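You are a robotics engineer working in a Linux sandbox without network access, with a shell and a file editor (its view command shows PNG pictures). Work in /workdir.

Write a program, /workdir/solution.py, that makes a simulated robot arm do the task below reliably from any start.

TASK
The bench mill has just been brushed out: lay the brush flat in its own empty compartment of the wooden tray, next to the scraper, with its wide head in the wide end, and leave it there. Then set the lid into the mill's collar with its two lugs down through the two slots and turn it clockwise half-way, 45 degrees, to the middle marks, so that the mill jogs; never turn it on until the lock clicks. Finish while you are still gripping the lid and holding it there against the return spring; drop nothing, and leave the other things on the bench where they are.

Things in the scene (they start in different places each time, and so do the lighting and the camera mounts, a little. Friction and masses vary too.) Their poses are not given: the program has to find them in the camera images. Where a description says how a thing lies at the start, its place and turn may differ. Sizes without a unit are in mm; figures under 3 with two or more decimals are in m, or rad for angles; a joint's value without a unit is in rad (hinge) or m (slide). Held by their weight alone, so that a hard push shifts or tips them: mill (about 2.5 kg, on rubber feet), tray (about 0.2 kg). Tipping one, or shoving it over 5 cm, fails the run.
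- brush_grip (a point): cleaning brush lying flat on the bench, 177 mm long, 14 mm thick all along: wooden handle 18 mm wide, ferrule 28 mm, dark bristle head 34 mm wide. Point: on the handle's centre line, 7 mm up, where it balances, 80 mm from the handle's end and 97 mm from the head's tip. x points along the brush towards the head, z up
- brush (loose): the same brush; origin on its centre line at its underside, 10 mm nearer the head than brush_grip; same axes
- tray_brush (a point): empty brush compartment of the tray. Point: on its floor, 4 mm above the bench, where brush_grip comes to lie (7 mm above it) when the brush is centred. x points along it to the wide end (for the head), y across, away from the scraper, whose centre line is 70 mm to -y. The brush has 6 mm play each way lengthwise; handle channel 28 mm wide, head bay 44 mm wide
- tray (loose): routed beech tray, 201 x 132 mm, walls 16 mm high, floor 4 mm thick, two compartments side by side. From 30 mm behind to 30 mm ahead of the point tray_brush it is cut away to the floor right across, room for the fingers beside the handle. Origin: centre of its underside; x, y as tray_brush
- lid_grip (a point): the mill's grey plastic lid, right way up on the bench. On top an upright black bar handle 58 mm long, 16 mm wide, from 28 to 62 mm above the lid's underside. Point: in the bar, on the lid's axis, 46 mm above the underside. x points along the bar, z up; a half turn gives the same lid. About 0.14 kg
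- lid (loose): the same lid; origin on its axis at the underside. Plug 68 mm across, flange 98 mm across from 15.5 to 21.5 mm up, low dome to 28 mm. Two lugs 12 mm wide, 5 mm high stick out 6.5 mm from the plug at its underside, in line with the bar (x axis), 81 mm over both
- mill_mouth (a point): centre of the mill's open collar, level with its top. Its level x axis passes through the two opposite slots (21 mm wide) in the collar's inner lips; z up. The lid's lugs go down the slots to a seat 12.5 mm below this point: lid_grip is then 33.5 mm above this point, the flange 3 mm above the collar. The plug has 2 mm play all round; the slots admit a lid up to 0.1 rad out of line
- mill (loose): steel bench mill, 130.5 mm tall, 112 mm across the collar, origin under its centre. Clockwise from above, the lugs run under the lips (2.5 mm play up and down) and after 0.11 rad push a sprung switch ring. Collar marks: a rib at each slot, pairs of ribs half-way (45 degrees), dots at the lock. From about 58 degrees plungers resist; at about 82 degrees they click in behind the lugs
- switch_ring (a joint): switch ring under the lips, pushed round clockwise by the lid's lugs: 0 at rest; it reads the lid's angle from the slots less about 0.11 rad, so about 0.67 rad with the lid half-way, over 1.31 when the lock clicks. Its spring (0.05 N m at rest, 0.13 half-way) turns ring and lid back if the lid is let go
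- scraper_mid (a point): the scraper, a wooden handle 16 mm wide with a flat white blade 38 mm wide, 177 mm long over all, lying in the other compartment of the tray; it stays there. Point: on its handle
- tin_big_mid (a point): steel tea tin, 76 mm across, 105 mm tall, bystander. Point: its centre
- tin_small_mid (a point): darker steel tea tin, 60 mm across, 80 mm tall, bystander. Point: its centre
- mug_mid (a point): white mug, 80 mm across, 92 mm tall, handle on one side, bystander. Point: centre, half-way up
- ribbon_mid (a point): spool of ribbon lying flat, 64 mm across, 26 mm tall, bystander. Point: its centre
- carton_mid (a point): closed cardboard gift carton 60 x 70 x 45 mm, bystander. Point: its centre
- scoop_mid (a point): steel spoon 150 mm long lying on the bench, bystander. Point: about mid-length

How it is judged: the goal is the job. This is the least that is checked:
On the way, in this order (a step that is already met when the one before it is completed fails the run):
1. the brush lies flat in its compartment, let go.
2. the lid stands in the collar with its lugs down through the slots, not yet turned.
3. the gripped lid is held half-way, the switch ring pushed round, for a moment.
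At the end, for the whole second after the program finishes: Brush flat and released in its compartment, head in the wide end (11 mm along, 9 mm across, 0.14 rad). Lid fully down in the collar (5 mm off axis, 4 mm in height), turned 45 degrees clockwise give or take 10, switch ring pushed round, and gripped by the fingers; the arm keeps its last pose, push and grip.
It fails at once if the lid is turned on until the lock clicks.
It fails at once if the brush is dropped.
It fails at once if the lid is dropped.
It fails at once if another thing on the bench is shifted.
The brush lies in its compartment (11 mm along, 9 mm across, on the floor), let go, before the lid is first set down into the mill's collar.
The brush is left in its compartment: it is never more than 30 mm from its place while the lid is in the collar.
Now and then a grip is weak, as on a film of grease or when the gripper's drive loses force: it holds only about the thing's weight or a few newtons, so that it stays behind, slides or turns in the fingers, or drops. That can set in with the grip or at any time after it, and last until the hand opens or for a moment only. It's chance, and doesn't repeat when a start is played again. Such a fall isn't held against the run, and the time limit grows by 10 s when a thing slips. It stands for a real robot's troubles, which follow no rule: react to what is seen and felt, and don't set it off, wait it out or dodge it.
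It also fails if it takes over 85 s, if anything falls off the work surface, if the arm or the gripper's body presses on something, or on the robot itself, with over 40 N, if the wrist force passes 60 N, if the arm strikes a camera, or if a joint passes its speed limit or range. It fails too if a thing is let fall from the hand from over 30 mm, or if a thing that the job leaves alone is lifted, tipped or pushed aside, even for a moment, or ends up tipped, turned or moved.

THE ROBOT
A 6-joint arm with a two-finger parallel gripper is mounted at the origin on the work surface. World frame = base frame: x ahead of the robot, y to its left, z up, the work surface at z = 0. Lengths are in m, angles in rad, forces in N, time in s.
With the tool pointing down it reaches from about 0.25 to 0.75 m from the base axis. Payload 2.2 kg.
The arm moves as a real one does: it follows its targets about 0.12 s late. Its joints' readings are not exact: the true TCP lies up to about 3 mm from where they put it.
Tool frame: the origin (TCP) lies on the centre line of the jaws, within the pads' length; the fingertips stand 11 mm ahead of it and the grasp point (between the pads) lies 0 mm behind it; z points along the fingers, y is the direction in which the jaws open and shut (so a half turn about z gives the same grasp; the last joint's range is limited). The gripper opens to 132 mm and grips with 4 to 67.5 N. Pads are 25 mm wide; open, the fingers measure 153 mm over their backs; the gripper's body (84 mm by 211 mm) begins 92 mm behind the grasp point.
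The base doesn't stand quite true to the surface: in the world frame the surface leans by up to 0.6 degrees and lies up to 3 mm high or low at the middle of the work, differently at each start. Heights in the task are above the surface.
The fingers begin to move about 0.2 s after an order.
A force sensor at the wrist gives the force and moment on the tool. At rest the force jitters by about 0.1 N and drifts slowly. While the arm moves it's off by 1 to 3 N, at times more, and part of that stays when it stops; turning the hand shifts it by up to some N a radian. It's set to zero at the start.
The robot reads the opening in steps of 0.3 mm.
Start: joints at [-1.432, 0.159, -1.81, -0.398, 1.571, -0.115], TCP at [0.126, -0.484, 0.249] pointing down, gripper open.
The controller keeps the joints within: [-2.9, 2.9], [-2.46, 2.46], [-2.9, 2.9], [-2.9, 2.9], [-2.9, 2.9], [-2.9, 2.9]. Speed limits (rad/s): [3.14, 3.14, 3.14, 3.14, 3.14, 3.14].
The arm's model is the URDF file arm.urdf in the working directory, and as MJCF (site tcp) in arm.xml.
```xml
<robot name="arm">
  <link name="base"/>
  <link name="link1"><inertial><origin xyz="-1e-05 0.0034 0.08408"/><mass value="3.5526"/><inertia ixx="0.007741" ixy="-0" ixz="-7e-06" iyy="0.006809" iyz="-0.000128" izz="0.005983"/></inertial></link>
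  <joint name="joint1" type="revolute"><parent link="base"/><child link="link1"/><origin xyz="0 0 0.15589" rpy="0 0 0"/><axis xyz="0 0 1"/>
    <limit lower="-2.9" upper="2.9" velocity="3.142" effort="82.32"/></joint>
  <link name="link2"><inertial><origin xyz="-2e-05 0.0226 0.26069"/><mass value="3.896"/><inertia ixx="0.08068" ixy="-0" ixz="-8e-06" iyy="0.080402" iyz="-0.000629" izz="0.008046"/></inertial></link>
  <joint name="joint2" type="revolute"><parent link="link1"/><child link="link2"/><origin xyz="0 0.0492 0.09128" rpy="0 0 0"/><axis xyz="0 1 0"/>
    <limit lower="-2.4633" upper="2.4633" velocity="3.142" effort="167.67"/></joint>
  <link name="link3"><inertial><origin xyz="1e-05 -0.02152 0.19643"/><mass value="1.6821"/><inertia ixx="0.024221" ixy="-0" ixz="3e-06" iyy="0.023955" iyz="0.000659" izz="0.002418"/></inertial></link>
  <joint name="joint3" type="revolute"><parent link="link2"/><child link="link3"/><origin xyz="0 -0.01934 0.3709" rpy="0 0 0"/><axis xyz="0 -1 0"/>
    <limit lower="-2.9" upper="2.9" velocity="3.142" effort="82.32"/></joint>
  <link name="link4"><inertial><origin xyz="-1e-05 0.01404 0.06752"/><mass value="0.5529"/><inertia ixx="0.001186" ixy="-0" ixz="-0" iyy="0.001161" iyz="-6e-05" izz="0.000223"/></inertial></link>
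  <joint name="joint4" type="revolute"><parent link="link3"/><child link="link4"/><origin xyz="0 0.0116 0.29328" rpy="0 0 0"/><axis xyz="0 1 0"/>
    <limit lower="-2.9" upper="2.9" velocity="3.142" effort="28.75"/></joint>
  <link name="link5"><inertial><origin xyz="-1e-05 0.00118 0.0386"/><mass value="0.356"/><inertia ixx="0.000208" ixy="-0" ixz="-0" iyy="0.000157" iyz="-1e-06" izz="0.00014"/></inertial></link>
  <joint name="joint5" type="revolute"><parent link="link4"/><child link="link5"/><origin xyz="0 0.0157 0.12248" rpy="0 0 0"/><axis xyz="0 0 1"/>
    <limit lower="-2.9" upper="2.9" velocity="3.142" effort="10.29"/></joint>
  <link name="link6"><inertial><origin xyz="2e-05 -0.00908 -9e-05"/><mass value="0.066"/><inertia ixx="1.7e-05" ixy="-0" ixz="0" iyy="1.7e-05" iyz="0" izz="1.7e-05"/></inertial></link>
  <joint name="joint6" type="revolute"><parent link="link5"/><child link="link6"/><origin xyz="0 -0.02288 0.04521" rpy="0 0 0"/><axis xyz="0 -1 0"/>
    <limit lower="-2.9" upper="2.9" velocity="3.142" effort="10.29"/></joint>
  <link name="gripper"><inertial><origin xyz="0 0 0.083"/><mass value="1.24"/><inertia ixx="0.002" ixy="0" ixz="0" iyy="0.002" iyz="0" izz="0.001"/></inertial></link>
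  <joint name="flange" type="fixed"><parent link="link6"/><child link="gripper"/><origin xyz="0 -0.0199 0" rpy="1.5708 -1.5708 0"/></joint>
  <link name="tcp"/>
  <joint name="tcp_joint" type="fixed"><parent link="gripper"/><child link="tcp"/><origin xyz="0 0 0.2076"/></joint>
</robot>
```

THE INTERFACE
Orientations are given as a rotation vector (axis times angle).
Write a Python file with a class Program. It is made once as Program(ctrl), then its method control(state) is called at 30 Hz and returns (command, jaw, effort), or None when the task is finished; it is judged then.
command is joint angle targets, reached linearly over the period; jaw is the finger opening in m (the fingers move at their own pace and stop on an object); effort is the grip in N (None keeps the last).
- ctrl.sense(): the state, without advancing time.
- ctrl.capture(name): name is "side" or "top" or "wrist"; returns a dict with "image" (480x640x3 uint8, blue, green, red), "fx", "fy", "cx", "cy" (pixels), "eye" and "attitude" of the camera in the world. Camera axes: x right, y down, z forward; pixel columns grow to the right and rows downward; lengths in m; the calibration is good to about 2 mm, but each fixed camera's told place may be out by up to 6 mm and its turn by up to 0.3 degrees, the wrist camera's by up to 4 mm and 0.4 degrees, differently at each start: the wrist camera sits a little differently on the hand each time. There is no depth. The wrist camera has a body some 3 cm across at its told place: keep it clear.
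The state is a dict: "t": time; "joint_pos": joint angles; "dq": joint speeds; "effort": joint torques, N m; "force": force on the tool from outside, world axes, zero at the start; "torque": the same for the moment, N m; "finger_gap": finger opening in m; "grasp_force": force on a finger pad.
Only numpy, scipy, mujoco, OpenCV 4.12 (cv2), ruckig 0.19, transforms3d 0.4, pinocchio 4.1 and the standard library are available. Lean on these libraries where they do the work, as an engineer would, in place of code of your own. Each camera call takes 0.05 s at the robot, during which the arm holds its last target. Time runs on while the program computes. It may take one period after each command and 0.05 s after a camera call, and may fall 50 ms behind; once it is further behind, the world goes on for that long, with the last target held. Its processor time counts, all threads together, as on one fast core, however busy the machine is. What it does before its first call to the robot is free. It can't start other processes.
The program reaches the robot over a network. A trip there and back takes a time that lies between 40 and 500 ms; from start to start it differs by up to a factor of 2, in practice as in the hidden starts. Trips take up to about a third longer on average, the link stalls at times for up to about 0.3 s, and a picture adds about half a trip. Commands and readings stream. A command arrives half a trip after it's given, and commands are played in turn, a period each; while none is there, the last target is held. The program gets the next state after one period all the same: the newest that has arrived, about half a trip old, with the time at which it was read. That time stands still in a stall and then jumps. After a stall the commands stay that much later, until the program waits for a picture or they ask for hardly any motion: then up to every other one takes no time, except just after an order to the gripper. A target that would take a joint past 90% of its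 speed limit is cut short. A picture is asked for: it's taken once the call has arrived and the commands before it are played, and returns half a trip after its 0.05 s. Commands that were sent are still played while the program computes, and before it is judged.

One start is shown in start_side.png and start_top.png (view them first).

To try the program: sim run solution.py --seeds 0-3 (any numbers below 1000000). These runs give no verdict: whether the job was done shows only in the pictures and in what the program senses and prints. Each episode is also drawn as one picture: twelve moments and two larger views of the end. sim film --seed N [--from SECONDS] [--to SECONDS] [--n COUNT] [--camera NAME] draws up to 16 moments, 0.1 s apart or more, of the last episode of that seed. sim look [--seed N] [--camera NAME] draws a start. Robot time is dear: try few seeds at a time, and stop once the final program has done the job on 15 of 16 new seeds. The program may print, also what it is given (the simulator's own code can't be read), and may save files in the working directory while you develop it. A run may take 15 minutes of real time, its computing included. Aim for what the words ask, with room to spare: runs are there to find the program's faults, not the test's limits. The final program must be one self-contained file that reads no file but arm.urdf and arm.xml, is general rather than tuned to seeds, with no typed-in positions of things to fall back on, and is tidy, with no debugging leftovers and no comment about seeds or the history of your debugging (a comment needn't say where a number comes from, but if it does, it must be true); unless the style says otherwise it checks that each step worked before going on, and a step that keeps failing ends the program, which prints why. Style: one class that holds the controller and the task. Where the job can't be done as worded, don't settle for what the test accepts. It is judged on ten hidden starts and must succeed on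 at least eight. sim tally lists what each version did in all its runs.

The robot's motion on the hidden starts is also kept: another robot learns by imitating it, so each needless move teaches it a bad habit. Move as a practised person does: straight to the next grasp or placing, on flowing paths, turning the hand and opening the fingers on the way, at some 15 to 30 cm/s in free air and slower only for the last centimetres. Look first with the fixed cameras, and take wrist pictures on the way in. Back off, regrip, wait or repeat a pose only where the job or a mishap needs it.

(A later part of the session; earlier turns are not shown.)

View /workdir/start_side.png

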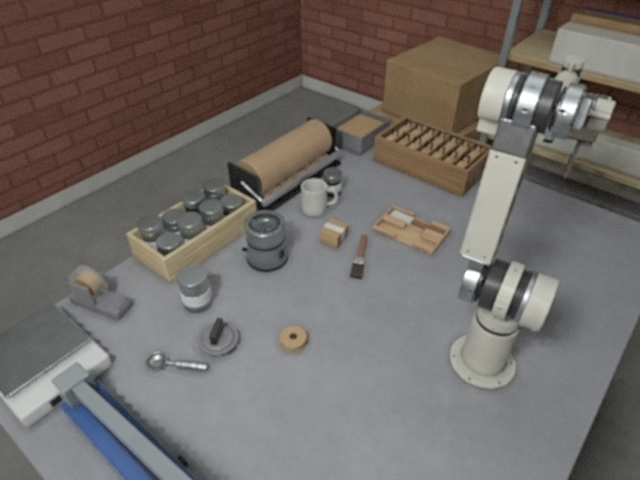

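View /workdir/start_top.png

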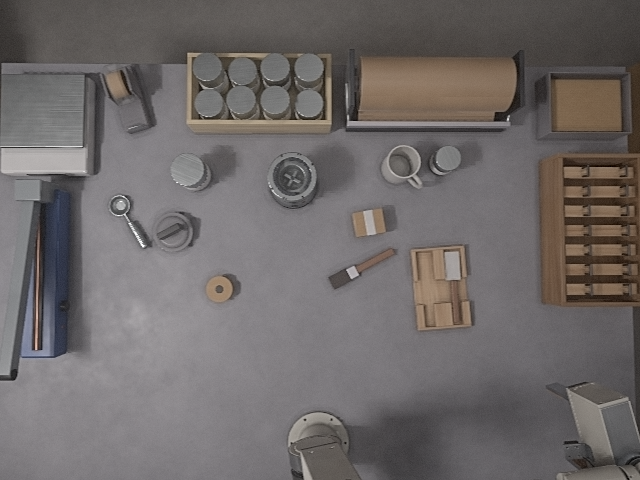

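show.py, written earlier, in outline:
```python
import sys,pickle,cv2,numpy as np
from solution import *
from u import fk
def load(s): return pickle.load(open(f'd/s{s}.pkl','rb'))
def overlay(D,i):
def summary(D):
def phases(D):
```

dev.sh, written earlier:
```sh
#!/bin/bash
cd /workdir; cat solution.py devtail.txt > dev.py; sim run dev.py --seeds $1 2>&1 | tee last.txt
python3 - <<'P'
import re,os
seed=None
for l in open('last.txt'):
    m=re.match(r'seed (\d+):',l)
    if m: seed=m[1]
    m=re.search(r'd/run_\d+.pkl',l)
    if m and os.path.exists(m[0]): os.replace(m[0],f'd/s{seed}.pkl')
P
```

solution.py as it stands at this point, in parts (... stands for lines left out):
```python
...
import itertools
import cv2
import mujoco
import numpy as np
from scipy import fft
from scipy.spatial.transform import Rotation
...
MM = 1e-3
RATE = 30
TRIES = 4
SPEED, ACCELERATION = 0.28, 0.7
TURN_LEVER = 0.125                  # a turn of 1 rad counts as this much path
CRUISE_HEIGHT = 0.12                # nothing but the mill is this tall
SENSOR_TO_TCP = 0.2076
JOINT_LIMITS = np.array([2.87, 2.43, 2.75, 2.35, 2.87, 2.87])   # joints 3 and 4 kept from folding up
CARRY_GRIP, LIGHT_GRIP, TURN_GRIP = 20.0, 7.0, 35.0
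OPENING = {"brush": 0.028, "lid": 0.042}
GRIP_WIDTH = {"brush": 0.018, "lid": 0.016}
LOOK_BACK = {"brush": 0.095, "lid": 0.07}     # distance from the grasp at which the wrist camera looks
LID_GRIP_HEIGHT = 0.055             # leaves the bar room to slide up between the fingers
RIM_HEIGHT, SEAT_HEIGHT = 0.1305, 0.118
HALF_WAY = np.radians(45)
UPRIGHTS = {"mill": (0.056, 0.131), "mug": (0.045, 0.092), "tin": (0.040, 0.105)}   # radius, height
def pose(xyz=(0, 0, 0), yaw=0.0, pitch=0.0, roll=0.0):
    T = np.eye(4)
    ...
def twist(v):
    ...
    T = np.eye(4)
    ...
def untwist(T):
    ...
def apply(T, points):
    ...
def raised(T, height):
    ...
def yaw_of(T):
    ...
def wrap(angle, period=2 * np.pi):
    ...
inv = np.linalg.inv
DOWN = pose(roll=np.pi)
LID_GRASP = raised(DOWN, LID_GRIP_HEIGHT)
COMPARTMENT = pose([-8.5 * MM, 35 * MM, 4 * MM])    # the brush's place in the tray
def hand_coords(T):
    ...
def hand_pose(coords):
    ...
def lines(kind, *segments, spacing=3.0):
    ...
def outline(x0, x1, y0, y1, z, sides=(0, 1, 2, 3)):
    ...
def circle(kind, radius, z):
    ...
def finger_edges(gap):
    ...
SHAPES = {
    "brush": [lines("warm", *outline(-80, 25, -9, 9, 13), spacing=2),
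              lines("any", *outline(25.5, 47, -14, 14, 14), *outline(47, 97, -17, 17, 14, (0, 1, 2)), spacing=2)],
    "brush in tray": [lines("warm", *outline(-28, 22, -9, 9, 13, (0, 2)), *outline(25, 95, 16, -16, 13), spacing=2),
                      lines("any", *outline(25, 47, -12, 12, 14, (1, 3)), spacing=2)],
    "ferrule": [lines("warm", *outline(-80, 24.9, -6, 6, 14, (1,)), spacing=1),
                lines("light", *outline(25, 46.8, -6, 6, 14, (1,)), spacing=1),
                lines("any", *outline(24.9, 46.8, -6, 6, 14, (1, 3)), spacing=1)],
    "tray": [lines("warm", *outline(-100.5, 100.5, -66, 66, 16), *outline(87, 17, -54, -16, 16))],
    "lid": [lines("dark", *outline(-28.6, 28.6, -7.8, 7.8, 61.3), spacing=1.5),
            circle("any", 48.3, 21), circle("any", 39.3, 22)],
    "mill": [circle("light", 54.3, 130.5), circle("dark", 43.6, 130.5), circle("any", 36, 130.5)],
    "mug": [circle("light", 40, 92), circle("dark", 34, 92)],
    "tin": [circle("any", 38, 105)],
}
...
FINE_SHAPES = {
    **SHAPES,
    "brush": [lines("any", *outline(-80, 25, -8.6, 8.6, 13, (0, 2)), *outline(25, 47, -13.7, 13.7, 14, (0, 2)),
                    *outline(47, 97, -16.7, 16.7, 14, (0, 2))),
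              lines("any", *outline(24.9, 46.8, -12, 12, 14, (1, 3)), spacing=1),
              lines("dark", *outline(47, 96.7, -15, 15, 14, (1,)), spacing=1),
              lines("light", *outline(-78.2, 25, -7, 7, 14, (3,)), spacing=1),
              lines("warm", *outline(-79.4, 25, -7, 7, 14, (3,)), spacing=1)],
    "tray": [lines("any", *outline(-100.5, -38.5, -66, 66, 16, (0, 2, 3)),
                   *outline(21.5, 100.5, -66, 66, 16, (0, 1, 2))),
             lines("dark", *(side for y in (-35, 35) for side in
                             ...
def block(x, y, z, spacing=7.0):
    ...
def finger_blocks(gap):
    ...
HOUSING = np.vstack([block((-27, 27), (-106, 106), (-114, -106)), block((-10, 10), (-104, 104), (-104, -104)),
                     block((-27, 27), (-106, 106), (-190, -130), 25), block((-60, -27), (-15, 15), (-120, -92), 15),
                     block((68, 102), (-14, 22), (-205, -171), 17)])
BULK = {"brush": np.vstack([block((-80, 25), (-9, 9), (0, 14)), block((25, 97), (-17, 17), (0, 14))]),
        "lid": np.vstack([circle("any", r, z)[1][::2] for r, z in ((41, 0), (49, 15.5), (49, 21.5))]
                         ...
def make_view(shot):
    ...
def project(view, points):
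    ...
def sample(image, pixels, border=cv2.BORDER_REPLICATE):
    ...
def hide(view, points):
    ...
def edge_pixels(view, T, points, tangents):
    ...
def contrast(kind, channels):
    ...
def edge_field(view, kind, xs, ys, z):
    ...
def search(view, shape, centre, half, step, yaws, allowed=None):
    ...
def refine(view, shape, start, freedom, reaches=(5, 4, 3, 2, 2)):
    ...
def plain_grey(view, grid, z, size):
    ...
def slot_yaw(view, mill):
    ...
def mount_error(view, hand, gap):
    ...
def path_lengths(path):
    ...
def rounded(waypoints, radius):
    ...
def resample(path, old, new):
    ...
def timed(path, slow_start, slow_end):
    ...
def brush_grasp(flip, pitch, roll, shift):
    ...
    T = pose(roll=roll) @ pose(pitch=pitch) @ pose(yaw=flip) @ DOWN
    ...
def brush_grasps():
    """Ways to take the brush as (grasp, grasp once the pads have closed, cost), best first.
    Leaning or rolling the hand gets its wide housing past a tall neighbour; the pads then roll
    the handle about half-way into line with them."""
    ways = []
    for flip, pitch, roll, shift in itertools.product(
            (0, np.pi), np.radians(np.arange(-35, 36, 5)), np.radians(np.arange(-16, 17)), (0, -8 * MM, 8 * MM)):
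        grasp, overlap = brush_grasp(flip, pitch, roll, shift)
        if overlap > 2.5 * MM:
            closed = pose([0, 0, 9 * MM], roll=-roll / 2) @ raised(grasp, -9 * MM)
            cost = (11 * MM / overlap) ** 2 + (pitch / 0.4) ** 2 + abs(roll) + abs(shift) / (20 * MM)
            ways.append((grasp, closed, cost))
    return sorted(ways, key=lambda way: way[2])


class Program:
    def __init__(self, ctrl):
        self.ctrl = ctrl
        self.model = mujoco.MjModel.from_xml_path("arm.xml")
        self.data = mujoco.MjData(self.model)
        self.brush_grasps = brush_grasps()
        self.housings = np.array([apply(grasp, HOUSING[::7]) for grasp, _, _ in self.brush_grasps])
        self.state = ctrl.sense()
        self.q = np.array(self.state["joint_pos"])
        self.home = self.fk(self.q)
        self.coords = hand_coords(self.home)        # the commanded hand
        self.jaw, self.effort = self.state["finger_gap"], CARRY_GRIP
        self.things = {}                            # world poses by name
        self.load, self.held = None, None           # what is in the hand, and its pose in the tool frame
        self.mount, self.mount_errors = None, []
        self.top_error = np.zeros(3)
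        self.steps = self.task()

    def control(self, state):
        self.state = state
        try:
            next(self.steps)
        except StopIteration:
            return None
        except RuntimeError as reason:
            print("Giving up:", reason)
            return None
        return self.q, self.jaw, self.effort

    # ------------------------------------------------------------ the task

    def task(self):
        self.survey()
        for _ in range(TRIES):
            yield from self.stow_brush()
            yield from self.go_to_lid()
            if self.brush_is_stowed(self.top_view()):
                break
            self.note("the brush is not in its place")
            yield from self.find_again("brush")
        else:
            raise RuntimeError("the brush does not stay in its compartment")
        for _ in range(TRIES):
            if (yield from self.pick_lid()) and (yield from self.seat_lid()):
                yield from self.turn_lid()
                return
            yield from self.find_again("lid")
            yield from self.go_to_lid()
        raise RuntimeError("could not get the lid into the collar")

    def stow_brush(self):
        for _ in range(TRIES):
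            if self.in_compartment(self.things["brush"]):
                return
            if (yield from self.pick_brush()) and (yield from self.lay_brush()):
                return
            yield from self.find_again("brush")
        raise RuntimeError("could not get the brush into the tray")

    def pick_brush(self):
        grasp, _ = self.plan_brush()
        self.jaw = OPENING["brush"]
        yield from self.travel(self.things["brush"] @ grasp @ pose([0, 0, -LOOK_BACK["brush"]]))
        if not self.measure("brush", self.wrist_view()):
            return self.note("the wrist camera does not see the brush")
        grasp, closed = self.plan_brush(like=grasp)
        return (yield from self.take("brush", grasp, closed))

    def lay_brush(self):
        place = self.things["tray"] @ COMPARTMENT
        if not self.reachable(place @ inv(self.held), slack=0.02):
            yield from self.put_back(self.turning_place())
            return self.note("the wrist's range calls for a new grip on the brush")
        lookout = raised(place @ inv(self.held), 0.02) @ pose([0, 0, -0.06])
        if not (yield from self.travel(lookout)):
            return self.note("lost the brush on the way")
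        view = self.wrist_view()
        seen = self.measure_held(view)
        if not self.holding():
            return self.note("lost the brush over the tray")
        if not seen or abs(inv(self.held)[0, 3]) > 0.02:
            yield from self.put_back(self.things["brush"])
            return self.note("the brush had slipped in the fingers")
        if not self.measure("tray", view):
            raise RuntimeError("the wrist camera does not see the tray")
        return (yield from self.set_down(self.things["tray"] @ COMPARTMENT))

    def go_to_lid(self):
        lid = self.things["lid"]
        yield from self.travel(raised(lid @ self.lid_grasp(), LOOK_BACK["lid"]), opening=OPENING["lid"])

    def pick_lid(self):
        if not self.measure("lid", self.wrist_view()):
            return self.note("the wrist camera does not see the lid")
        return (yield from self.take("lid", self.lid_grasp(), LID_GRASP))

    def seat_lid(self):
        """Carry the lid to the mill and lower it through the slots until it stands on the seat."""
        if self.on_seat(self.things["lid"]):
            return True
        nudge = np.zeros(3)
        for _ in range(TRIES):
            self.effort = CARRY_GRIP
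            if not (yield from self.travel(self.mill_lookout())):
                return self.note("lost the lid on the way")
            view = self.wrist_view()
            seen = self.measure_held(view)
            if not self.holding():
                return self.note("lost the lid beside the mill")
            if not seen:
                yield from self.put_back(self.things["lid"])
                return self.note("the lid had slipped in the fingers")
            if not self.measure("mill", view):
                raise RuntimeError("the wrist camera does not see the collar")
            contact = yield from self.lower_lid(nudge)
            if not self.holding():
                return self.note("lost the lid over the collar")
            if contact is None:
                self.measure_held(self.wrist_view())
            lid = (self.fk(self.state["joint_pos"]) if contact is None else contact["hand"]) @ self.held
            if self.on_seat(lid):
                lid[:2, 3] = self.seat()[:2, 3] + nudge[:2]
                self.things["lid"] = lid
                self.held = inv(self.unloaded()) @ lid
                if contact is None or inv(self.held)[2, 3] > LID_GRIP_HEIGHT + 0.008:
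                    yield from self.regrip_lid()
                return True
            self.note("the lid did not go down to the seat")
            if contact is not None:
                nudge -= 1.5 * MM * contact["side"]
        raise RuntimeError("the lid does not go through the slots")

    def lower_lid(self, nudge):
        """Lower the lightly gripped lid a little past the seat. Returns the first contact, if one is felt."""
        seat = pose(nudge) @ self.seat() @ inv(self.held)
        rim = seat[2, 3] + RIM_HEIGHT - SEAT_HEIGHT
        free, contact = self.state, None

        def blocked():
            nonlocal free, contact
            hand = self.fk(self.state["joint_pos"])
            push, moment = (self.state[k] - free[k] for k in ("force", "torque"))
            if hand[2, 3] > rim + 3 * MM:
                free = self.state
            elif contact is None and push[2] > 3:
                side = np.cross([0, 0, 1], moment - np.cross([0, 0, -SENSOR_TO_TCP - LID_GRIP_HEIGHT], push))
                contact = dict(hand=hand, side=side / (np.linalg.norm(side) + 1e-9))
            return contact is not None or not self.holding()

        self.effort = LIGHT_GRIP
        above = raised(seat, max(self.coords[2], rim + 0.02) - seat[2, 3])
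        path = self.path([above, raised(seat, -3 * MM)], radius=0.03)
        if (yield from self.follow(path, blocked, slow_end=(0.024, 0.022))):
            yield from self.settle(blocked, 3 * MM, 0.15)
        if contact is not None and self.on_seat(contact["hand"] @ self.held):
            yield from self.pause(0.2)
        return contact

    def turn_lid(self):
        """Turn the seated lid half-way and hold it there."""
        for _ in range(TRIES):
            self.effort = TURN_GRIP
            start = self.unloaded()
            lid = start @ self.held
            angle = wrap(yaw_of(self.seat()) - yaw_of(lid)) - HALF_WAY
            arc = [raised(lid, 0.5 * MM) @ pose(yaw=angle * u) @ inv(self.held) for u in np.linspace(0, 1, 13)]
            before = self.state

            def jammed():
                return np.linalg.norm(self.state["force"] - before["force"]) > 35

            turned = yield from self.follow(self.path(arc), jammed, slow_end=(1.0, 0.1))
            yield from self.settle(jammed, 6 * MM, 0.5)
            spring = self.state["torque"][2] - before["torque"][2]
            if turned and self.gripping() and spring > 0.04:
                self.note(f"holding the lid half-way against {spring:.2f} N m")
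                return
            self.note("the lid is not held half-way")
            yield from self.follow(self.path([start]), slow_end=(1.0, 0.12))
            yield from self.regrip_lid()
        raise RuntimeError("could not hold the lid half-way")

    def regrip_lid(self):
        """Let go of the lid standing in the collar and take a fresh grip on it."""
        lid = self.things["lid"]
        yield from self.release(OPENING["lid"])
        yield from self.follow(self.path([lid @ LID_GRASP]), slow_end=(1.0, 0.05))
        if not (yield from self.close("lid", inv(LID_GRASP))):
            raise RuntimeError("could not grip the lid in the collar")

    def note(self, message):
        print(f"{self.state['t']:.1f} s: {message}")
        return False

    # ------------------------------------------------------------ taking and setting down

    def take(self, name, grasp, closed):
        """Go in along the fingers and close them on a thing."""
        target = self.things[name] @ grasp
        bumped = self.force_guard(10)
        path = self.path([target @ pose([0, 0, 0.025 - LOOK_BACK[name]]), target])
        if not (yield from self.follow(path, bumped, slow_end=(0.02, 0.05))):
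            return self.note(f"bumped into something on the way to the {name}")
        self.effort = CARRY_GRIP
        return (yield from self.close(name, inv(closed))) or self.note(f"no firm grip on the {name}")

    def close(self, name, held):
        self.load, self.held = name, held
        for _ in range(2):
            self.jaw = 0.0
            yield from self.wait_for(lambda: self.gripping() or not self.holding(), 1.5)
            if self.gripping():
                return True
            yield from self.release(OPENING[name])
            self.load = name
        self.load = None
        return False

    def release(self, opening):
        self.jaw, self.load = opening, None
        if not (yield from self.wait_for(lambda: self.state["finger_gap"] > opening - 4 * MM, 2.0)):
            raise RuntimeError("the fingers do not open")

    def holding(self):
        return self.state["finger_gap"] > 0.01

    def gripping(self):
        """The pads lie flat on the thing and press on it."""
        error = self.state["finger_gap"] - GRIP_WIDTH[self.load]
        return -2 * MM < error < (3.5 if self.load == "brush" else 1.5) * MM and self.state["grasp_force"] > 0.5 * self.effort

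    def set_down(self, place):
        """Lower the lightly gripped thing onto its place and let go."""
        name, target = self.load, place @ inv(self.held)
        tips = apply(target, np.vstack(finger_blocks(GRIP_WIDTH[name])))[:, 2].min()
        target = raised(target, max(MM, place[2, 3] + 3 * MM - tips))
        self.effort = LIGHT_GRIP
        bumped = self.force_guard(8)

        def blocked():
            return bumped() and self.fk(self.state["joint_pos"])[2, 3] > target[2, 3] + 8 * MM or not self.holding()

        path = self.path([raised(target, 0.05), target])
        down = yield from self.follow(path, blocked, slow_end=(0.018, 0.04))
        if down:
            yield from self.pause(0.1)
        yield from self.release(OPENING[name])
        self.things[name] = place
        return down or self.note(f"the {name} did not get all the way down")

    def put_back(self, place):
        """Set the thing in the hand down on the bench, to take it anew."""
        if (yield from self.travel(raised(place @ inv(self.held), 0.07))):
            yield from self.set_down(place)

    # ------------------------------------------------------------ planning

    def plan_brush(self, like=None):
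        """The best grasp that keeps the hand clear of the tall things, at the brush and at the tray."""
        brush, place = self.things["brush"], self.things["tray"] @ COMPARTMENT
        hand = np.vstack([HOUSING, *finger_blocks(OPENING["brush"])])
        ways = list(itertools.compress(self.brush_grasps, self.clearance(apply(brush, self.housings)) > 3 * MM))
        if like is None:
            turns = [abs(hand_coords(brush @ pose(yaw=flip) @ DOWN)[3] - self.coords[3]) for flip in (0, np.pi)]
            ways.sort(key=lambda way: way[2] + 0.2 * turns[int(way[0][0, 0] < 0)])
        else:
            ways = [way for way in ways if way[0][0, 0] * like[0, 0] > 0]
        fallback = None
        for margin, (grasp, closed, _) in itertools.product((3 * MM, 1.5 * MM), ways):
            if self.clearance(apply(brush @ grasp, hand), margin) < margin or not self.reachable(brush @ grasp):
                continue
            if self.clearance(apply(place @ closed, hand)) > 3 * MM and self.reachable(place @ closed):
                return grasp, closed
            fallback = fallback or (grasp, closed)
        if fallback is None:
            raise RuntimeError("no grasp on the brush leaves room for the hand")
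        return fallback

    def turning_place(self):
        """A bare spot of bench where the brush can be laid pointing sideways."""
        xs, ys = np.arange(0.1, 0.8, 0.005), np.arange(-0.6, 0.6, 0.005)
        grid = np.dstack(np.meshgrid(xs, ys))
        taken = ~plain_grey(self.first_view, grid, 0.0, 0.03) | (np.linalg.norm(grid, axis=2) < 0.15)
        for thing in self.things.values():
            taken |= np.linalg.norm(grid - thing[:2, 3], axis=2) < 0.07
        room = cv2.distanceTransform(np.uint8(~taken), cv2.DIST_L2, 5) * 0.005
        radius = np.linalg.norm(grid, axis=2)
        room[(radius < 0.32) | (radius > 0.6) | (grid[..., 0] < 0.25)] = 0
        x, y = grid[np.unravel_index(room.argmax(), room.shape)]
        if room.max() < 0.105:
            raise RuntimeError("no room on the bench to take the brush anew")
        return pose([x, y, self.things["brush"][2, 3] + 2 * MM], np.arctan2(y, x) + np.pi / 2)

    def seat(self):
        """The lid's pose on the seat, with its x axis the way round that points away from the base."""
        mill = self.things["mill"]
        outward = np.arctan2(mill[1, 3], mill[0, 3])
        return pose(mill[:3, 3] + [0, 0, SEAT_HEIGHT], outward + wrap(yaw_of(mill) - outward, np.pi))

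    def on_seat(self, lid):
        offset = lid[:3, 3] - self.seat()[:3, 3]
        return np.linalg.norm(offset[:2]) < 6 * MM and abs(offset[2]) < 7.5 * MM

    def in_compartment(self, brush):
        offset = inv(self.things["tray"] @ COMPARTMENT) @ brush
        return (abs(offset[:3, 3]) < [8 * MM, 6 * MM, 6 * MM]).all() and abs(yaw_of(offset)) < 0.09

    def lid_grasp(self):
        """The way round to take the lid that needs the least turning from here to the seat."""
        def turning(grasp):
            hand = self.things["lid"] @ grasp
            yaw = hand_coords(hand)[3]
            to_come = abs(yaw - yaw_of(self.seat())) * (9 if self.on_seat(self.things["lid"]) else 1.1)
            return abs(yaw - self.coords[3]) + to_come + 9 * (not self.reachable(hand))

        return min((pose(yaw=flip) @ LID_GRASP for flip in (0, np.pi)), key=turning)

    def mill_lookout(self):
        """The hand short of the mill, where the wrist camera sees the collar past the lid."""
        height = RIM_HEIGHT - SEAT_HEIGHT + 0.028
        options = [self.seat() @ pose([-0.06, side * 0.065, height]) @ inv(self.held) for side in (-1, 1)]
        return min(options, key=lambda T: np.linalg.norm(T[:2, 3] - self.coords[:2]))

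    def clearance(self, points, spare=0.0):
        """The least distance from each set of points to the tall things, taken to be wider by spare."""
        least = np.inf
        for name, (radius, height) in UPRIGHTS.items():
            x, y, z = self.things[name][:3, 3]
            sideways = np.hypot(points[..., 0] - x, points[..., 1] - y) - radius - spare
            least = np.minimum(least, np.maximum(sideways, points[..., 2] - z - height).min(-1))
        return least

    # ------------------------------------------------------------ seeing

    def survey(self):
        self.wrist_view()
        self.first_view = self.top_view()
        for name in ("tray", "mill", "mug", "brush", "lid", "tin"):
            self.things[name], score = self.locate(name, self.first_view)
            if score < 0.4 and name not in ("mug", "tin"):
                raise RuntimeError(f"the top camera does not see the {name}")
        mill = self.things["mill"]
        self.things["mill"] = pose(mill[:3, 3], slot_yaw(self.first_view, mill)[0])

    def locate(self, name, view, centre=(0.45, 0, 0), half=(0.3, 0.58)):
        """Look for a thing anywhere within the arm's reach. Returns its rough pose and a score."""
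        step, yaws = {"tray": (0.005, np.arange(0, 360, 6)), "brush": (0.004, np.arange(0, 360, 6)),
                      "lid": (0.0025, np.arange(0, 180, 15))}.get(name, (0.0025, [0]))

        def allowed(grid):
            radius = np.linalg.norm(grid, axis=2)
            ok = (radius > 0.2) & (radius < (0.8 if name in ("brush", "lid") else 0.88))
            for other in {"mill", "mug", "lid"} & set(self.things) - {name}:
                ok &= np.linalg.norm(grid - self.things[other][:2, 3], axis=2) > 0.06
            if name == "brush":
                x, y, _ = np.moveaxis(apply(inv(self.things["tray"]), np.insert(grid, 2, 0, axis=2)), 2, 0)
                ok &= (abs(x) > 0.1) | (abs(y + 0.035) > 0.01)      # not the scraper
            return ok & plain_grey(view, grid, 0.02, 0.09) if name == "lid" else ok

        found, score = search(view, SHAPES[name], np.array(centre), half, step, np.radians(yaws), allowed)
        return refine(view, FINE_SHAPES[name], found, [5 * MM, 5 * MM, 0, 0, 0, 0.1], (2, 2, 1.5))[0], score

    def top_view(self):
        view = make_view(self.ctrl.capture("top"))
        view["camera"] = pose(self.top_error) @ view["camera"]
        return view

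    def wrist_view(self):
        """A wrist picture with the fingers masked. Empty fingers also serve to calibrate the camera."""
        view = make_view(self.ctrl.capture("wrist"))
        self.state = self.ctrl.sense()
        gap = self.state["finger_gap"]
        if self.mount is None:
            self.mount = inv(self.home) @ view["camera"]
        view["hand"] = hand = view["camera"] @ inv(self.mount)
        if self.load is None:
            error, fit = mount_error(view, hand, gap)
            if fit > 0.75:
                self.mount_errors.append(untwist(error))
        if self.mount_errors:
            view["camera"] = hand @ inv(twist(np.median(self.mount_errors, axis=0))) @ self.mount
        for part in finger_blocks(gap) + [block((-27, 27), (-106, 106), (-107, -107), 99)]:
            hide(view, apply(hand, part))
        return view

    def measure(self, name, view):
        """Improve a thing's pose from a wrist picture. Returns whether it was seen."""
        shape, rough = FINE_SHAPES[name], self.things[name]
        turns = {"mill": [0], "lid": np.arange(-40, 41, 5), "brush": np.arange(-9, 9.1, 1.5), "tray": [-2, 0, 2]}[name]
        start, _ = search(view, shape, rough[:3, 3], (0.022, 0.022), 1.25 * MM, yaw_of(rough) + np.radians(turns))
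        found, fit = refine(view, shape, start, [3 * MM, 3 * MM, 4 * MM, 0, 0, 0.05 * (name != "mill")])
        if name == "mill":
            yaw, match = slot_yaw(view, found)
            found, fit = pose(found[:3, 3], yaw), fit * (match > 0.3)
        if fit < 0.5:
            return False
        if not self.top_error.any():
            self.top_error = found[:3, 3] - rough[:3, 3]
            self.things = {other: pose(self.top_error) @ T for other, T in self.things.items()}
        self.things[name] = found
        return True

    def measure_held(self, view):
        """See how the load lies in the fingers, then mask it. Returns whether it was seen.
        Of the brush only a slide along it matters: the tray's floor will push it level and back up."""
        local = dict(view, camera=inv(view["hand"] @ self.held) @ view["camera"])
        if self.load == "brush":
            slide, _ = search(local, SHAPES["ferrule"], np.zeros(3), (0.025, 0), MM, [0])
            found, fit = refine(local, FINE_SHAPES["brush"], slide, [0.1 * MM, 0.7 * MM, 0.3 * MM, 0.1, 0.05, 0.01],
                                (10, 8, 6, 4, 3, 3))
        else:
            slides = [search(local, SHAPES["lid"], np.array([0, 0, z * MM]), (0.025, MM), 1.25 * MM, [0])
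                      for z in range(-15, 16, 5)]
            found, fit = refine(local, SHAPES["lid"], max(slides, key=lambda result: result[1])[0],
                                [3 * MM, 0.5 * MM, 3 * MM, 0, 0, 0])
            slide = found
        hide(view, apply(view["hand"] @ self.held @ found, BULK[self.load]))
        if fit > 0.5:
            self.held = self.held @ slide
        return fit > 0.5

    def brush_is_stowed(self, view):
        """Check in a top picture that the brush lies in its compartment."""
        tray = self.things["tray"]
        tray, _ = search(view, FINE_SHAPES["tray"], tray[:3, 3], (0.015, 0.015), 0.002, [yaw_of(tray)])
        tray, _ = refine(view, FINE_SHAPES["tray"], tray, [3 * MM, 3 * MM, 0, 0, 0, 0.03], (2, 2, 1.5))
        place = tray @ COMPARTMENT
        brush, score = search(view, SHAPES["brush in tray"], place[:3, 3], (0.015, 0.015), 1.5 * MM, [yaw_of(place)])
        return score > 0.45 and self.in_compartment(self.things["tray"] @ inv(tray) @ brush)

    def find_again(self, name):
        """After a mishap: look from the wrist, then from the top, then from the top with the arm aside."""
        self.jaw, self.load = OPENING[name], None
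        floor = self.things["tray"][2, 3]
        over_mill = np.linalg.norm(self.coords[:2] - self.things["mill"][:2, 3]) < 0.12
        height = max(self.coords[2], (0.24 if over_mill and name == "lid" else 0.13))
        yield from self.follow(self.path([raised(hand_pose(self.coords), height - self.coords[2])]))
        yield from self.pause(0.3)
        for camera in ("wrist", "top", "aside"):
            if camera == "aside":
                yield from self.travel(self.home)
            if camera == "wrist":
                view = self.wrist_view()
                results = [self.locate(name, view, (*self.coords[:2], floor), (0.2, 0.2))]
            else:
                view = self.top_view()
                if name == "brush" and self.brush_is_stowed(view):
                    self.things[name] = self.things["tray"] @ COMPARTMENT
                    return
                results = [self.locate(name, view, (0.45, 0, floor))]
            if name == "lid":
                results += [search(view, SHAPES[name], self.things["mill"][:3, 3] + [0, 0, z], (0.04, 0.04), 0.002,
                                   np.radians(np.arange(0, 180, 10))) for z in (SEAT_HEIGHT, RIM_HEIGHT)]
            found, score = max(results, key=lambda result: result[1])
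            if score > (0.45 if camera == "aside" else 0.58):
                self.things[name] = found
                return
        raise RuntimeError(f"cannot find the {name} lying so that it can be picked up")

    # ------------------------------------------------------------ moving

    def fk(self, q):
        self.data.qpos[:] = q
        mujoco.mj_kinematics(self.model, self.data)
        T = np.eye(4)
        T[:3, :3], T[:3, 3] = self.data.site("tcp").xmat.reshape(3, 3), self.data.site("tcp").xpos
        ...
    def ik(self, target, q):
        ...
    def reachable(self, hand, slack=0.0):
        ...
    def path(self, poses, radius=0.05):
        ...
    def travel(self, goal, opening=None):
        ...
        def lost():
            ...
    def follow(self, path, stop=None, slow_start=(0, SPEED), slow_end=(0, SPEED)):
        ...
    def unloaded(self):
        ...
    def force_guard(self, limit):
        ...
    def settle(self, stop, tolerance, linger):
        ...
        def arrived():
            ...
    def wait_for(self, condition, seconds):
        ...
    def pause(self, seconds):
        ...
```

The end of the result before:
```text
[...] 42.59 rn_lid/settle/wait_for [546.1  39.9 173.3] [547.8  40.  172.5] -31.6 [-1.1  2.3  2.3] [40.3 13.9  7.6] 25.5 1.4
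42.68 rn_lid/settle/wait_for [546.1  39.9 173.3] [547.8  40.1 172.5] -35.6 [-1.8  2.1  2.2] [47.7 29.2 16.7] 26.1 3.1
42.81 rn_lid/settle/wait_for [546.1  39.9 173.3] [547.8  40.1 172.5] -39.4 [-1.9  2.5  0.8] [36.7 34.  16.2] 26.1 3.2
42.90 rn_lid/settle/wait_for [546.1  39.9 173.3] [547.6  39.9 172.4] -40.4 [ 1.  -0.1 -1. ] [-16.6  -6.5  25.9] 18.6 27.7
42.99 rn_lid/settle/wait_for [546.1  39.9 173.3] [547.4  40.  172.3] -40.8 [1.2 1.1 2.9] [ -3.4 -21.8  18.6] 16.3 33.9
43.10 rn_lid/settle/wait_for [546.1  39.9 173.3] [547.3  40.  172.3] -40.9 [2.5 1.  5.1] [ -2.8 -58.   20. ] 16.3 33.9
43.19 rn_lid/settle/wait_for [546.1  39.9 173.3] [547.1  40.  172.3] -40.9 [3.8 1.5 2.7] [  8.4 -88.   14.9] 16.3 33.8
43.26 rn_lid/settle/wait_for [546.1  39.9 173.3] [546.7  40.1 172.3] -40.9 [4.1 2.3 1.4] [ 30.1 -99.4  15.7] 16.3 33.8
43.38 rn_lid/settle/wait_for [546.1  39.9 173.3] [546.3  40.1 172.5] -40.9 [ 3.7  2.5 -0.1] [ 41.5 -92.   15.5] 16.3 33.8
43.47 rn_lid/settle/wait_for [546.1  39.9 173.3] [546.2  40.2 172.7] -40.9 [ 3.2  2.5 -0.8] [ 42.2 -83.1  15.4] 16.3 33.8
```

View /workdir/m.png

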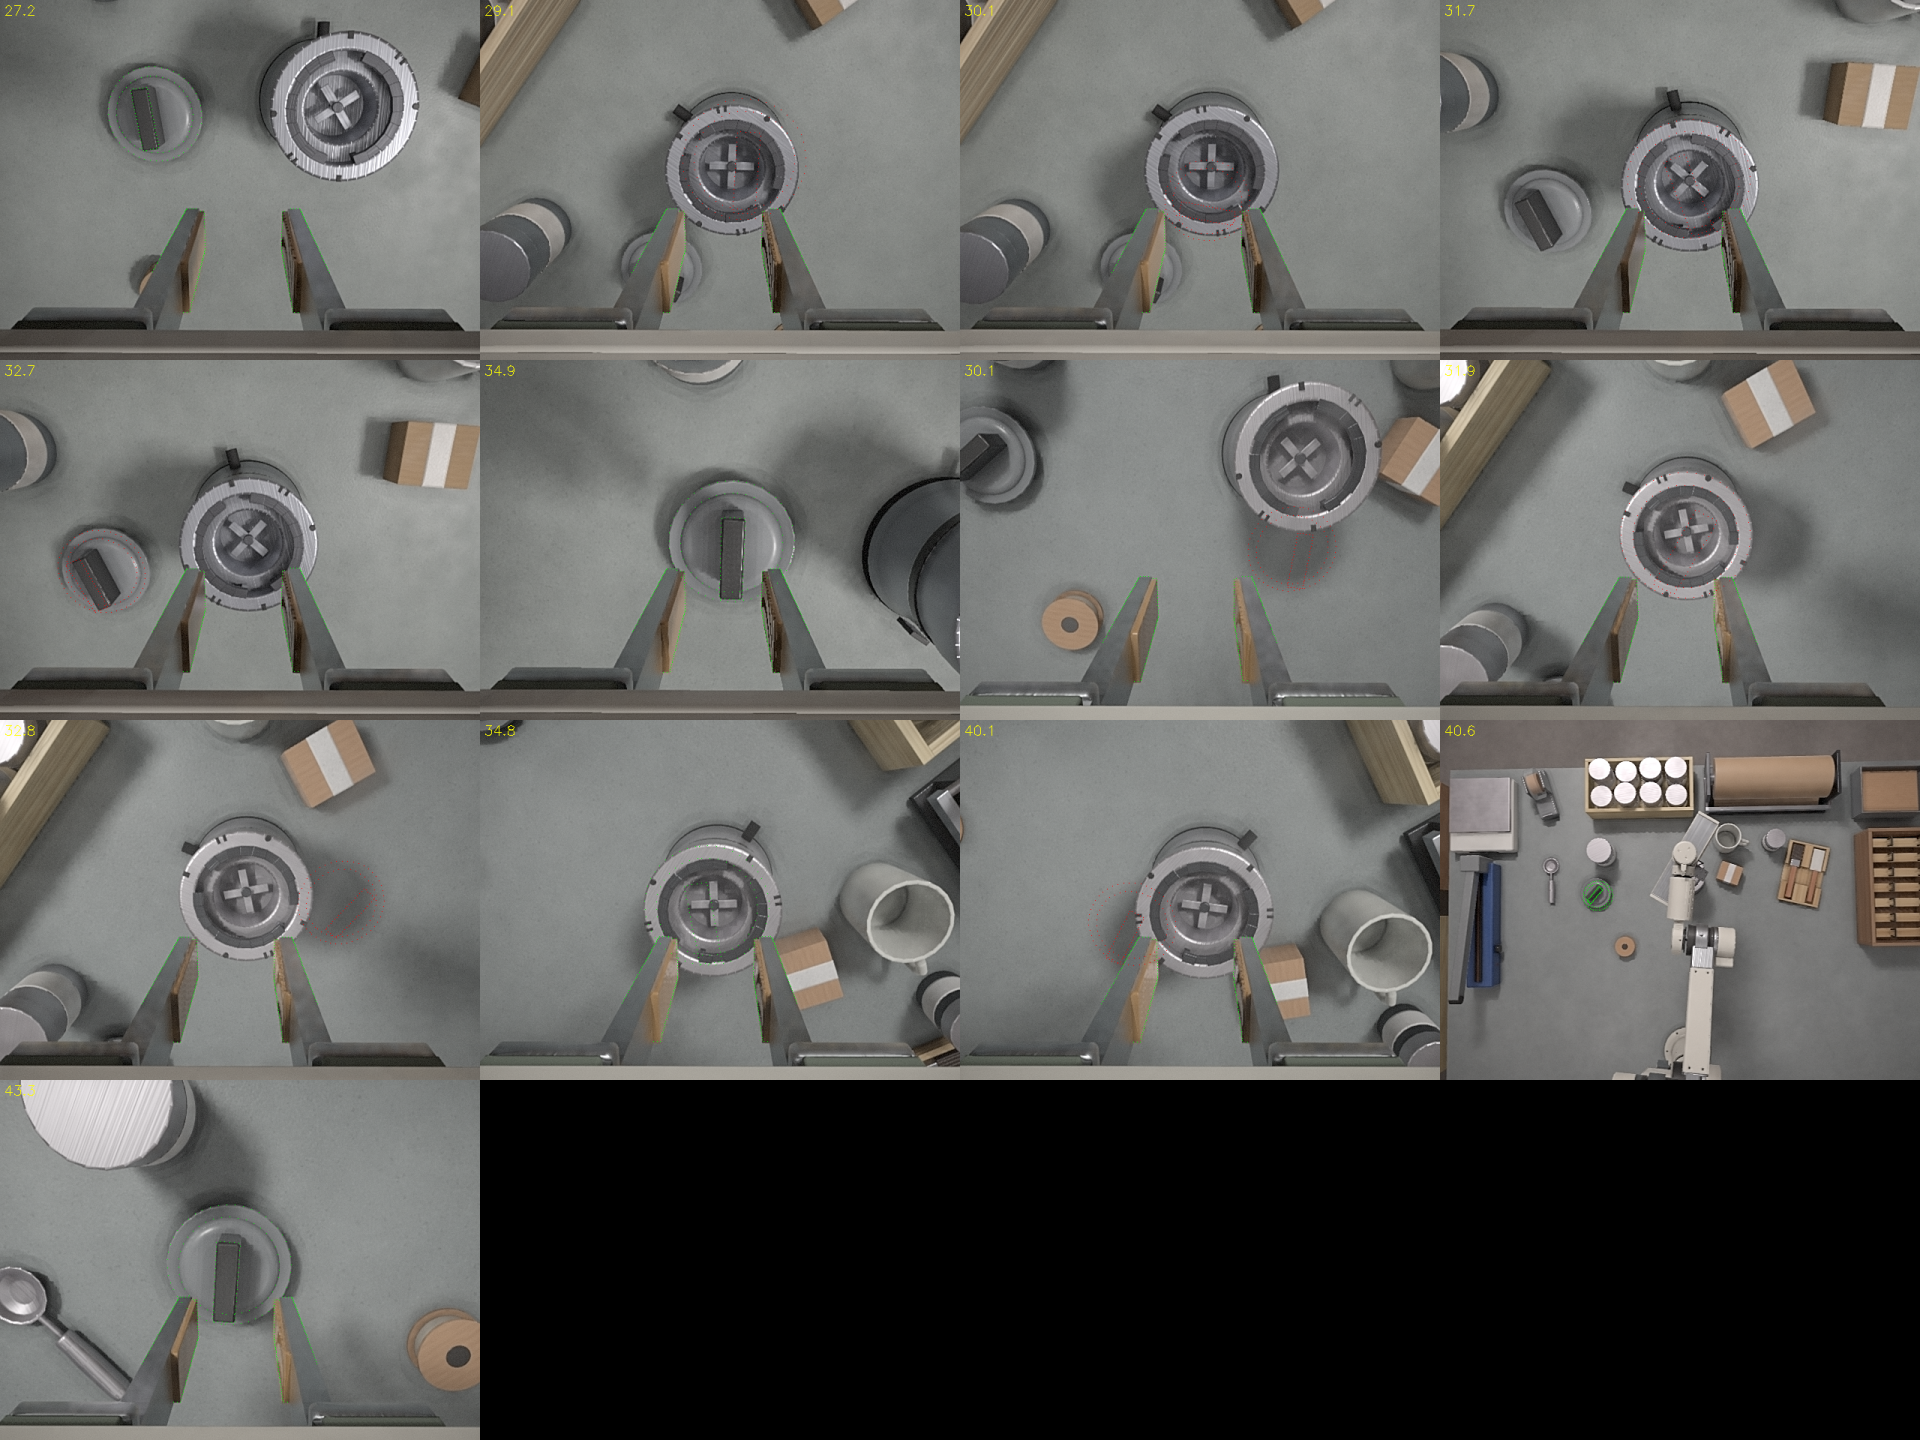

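```bash
cd /workdir && python3 - <<'P'
from show import *
bar=SHAPES['lid'][:1]
for s,r in ((60,range(7,14)),(61,range(7,15)),(41,[1,5]),(39,[1,5]),(19,[1,8])):
    D=load(s)
    for i in r:
        v=make_view(D['shots'][i][1]);F=[f for f in D['fits'] if f[0]==i and f[5]=='lid'];v['camera']=F[0][1]
        if D['shots'][i][0]=='wrist':
            h=[f for f in D['fits'] if f[0]==i and f[5]=='fingers'][0]
        m=D['things']['mill'][:3,3]
        a=[search(v,bar,m+[0,0,z],(.04,.04),.002,np.radians(np.arange(0,180,10)))[1] for z in(SEAT_HEIGHT,RIM_HEIGHT)]
        b=search(v,bar,F[0][3][:3,3],(.01,.01),.002,np.radians(np.arange(0,180,10)))[1]
        print(s,i,D['shots'][i][0],np.round(np.array(a)*100),'lid fit %.2f bar %.2f'%(F[0][4],b))
P
```

```text
60 7 wrist [2. 0.] lid fit 0.90 bar 0.85
60 8 wrist [56. 53.] lid fit 0.91 bar 0.72
60 9 wrist [64. 62.] lid fit 0.47 bar 0.50
60 10 wrist [65. 62.] lid fit 0.39 bar 0.73
60 11 wrist [65. 65.] lid fit 0.47 bar 0.55
60 12 wrist [64. 67.] lid fit 0.35 bar 0.68
60 13 wrist [0. 0.] lid fit 0.92 bar 0.85
61 7 wrist [0. 0.] lid fit 0.87 bar 0.73
61 8 wrist [59. 74.] lid fit 0.16 bar 0.36
61 9 wrist [52. 54.] lid fit 0.47 bar 0.49
61 10 wrist [51. 53.] lid fit 0.14 bar 0.38
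61 11 wrist [59. 60.] lid fit 0.51 bar 0.43
61 12 wrist [68. 67.] lid fit 0.19 bar 0.60
61 13 top [67. 66.] lid fit 0.56 bar 0.84
61 14 wrist [0. 0.] lid fit 0.85 bar 0.70
41 1 top [57. 57.] lid fit 0.61 bar 0.82
41 5 wrist [21. 17.] lid fit 0.84 bar 0.87
39 1 top [58. 59.] lid fit 0.75 bar 0.59
39 5 wrist [0. 0.] lid fit 0.82 bar 0.69
19 1 top [65. 64.] lid fit 0.66 bar 0.55
19 8 wrist [0. 0.] lid fit 0.77 bar 0.81
```

```bash
cd /workdir && python3 - <<'P'
s=open('solution.py').read()
def rep(a,b):
    global s
    assert s.count(a)==1,a
    s=s.replace(a,b)
rep('''                results += [search(view, SHAPES[name], self.things["mill"][:3, 3] + [0, 0, z], (0.04, 0.04), 0.002,
                                   np.radians(np.arange(0, 180, 10))) for z in (SEAT_HEIGHT, RIM_HEIGHT)]
''','''                results += self.lids_on_mill(view)
''')
rep('''    # ------------------------------------------------------------ moving
''','''    def lids_on_mill(self, view):
        """Poses and scores for a lid on the seat or on the lips, where it fits better than the bare collar."""
        mill = self.things["mill"][:3, 3]
        _, bare = search(view, SHAPES["mill"], mill, (0.012, 0.012), 0.002, [0])
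        results = [search(view, SHAPES["lid"], mill + [0, 0, z], (0.04, 0.04), 0.002, np.radians(np.arange(0, 180, 10)))
                   for z in (SEAT_HEIGHT, RIM_HEIGHT)]
        return [result for result in results if result[1] > bare]

    # ------------------------------------------------------------ moving
''')
open('solution.py','w').write(s)
P
python3 - <<'P'
from show import *
for s,r in ((60,range(8,13)),(61,range(8,14))):
    D=load(s)
    for i in r:
        v=make_view(D['shots'][i][1]);F=[f for f in D['fits'] if f[0]==i and f[5]=='lid'];v['camera']=F[0][1]
        m=D['things']['mill'][:3,3]
        print(s,i,search(v,SHAPES['mill'],m,(.012,.012),.002,[0])[1],[search(v,SHAPES['lid'],m+[0,0,z],(.04,.04),.002,np.radians(np.arange(0,180,10)))[1] for z in(SEAT_HEIGHT,RIM_HEIGHT)])
P
./dev.sh 62 "('lay_brush/set_down',12,15),('lower_lid',28,15)";python3 rep.py 62; python3 show.py 62 >/dev/null
```

View /workdir/m.png

```text
60 8 0.8783739 [np.float32(0.6787322), np.float32(0.7563077)]
60 9 0.8442974 [np.float32(0.5910728), np.float32(0.5979724)]
60 10 0.8384026 [np.float32(0.59243083), np.float32(0.6038084)]
60 11 0.7769134 [np.float32(0.5609412), np.float32(0.60989547)]
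60 12 0.7868041 [np.float32(0.5616374), np.float32(0.61628747)]
61 8 0.8445847 [np.float32(0.616081), np.float32(0.66386604)]
61 9 0.82842904 [np.float32(0.6548306), np.float32(0.5798867)]
61 10 0.82711947 [np.float32(0.65872836), np.float32(0.5934086)]
61 11 0.71573734 [np.float32(0.56087804), np.float32(0.50479245)]
61 12 0.72237873 [np.float32(0.5444012), np.float32(0.51708543)]
61 13 0.14075573 [np.float32(0.22368637), np.float32(0.22890706)]
seed 62: ran (26.21 s, 0.62 s of it while the program computed)
  peaks (forces smoothed over 0.04 s; joint_speed as a share of its limit): {'wrist_N': 14.67, 'joint_speed': 0.49}
  printed:
    24.6 s: holding the lid half-way against 0.24 N m
    d/run_4228564.pkl
seed 62 drawn, picture: /workdir/pics/film_21_62.png
1 run
== seed 62 mount [array([-2.1, -1.5, -2.1]), array([-1.8, -1.7, -2.1]), array([-1.9, -1.6, -2. ])] top [4.1 1.7 0.9] []
    brush2 z0.9 f0.87 | brush3 z0.1 f0.62 x-1.0 y0.2 | tray3 z3.0 f0.84 | tray4 z3.0 f0.94 | lid5 z-2.7 f0.83 | lid6 z0.7 f0.78 x1.3 y-0.2 | mill6 z1.1 f0.82 | stow [0.71] | top [('tray', 0.94), ('mill', 0.88), ('mug', 0.86), ('brush', 0.83), ('lid', 0.64), ('tin', 0.92)]
    pick_brush/travel 4.0s F[ 2 -2 -1] | pick_brush/take 2.3s F[-3 -1  1] | lay_brush/travel 2.7s F[1 5 1] gap17.8-17.8 | lay_brush/set_down 1.7s F[0 2 0] | go_to_lid/travel 4.0s F[-2  3  0] | pick_lid/take 2.6s F[0 0 2] | seat_lid/travel 1.9s F[ 0 -1 -4] | seat_lid/lower_lid 2.7s F[-6  1 14] dev2.4 touch+5.2 | turn_lid 2.3s F[ 6  1 -1] |  0.0s F[0 0 0]
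```

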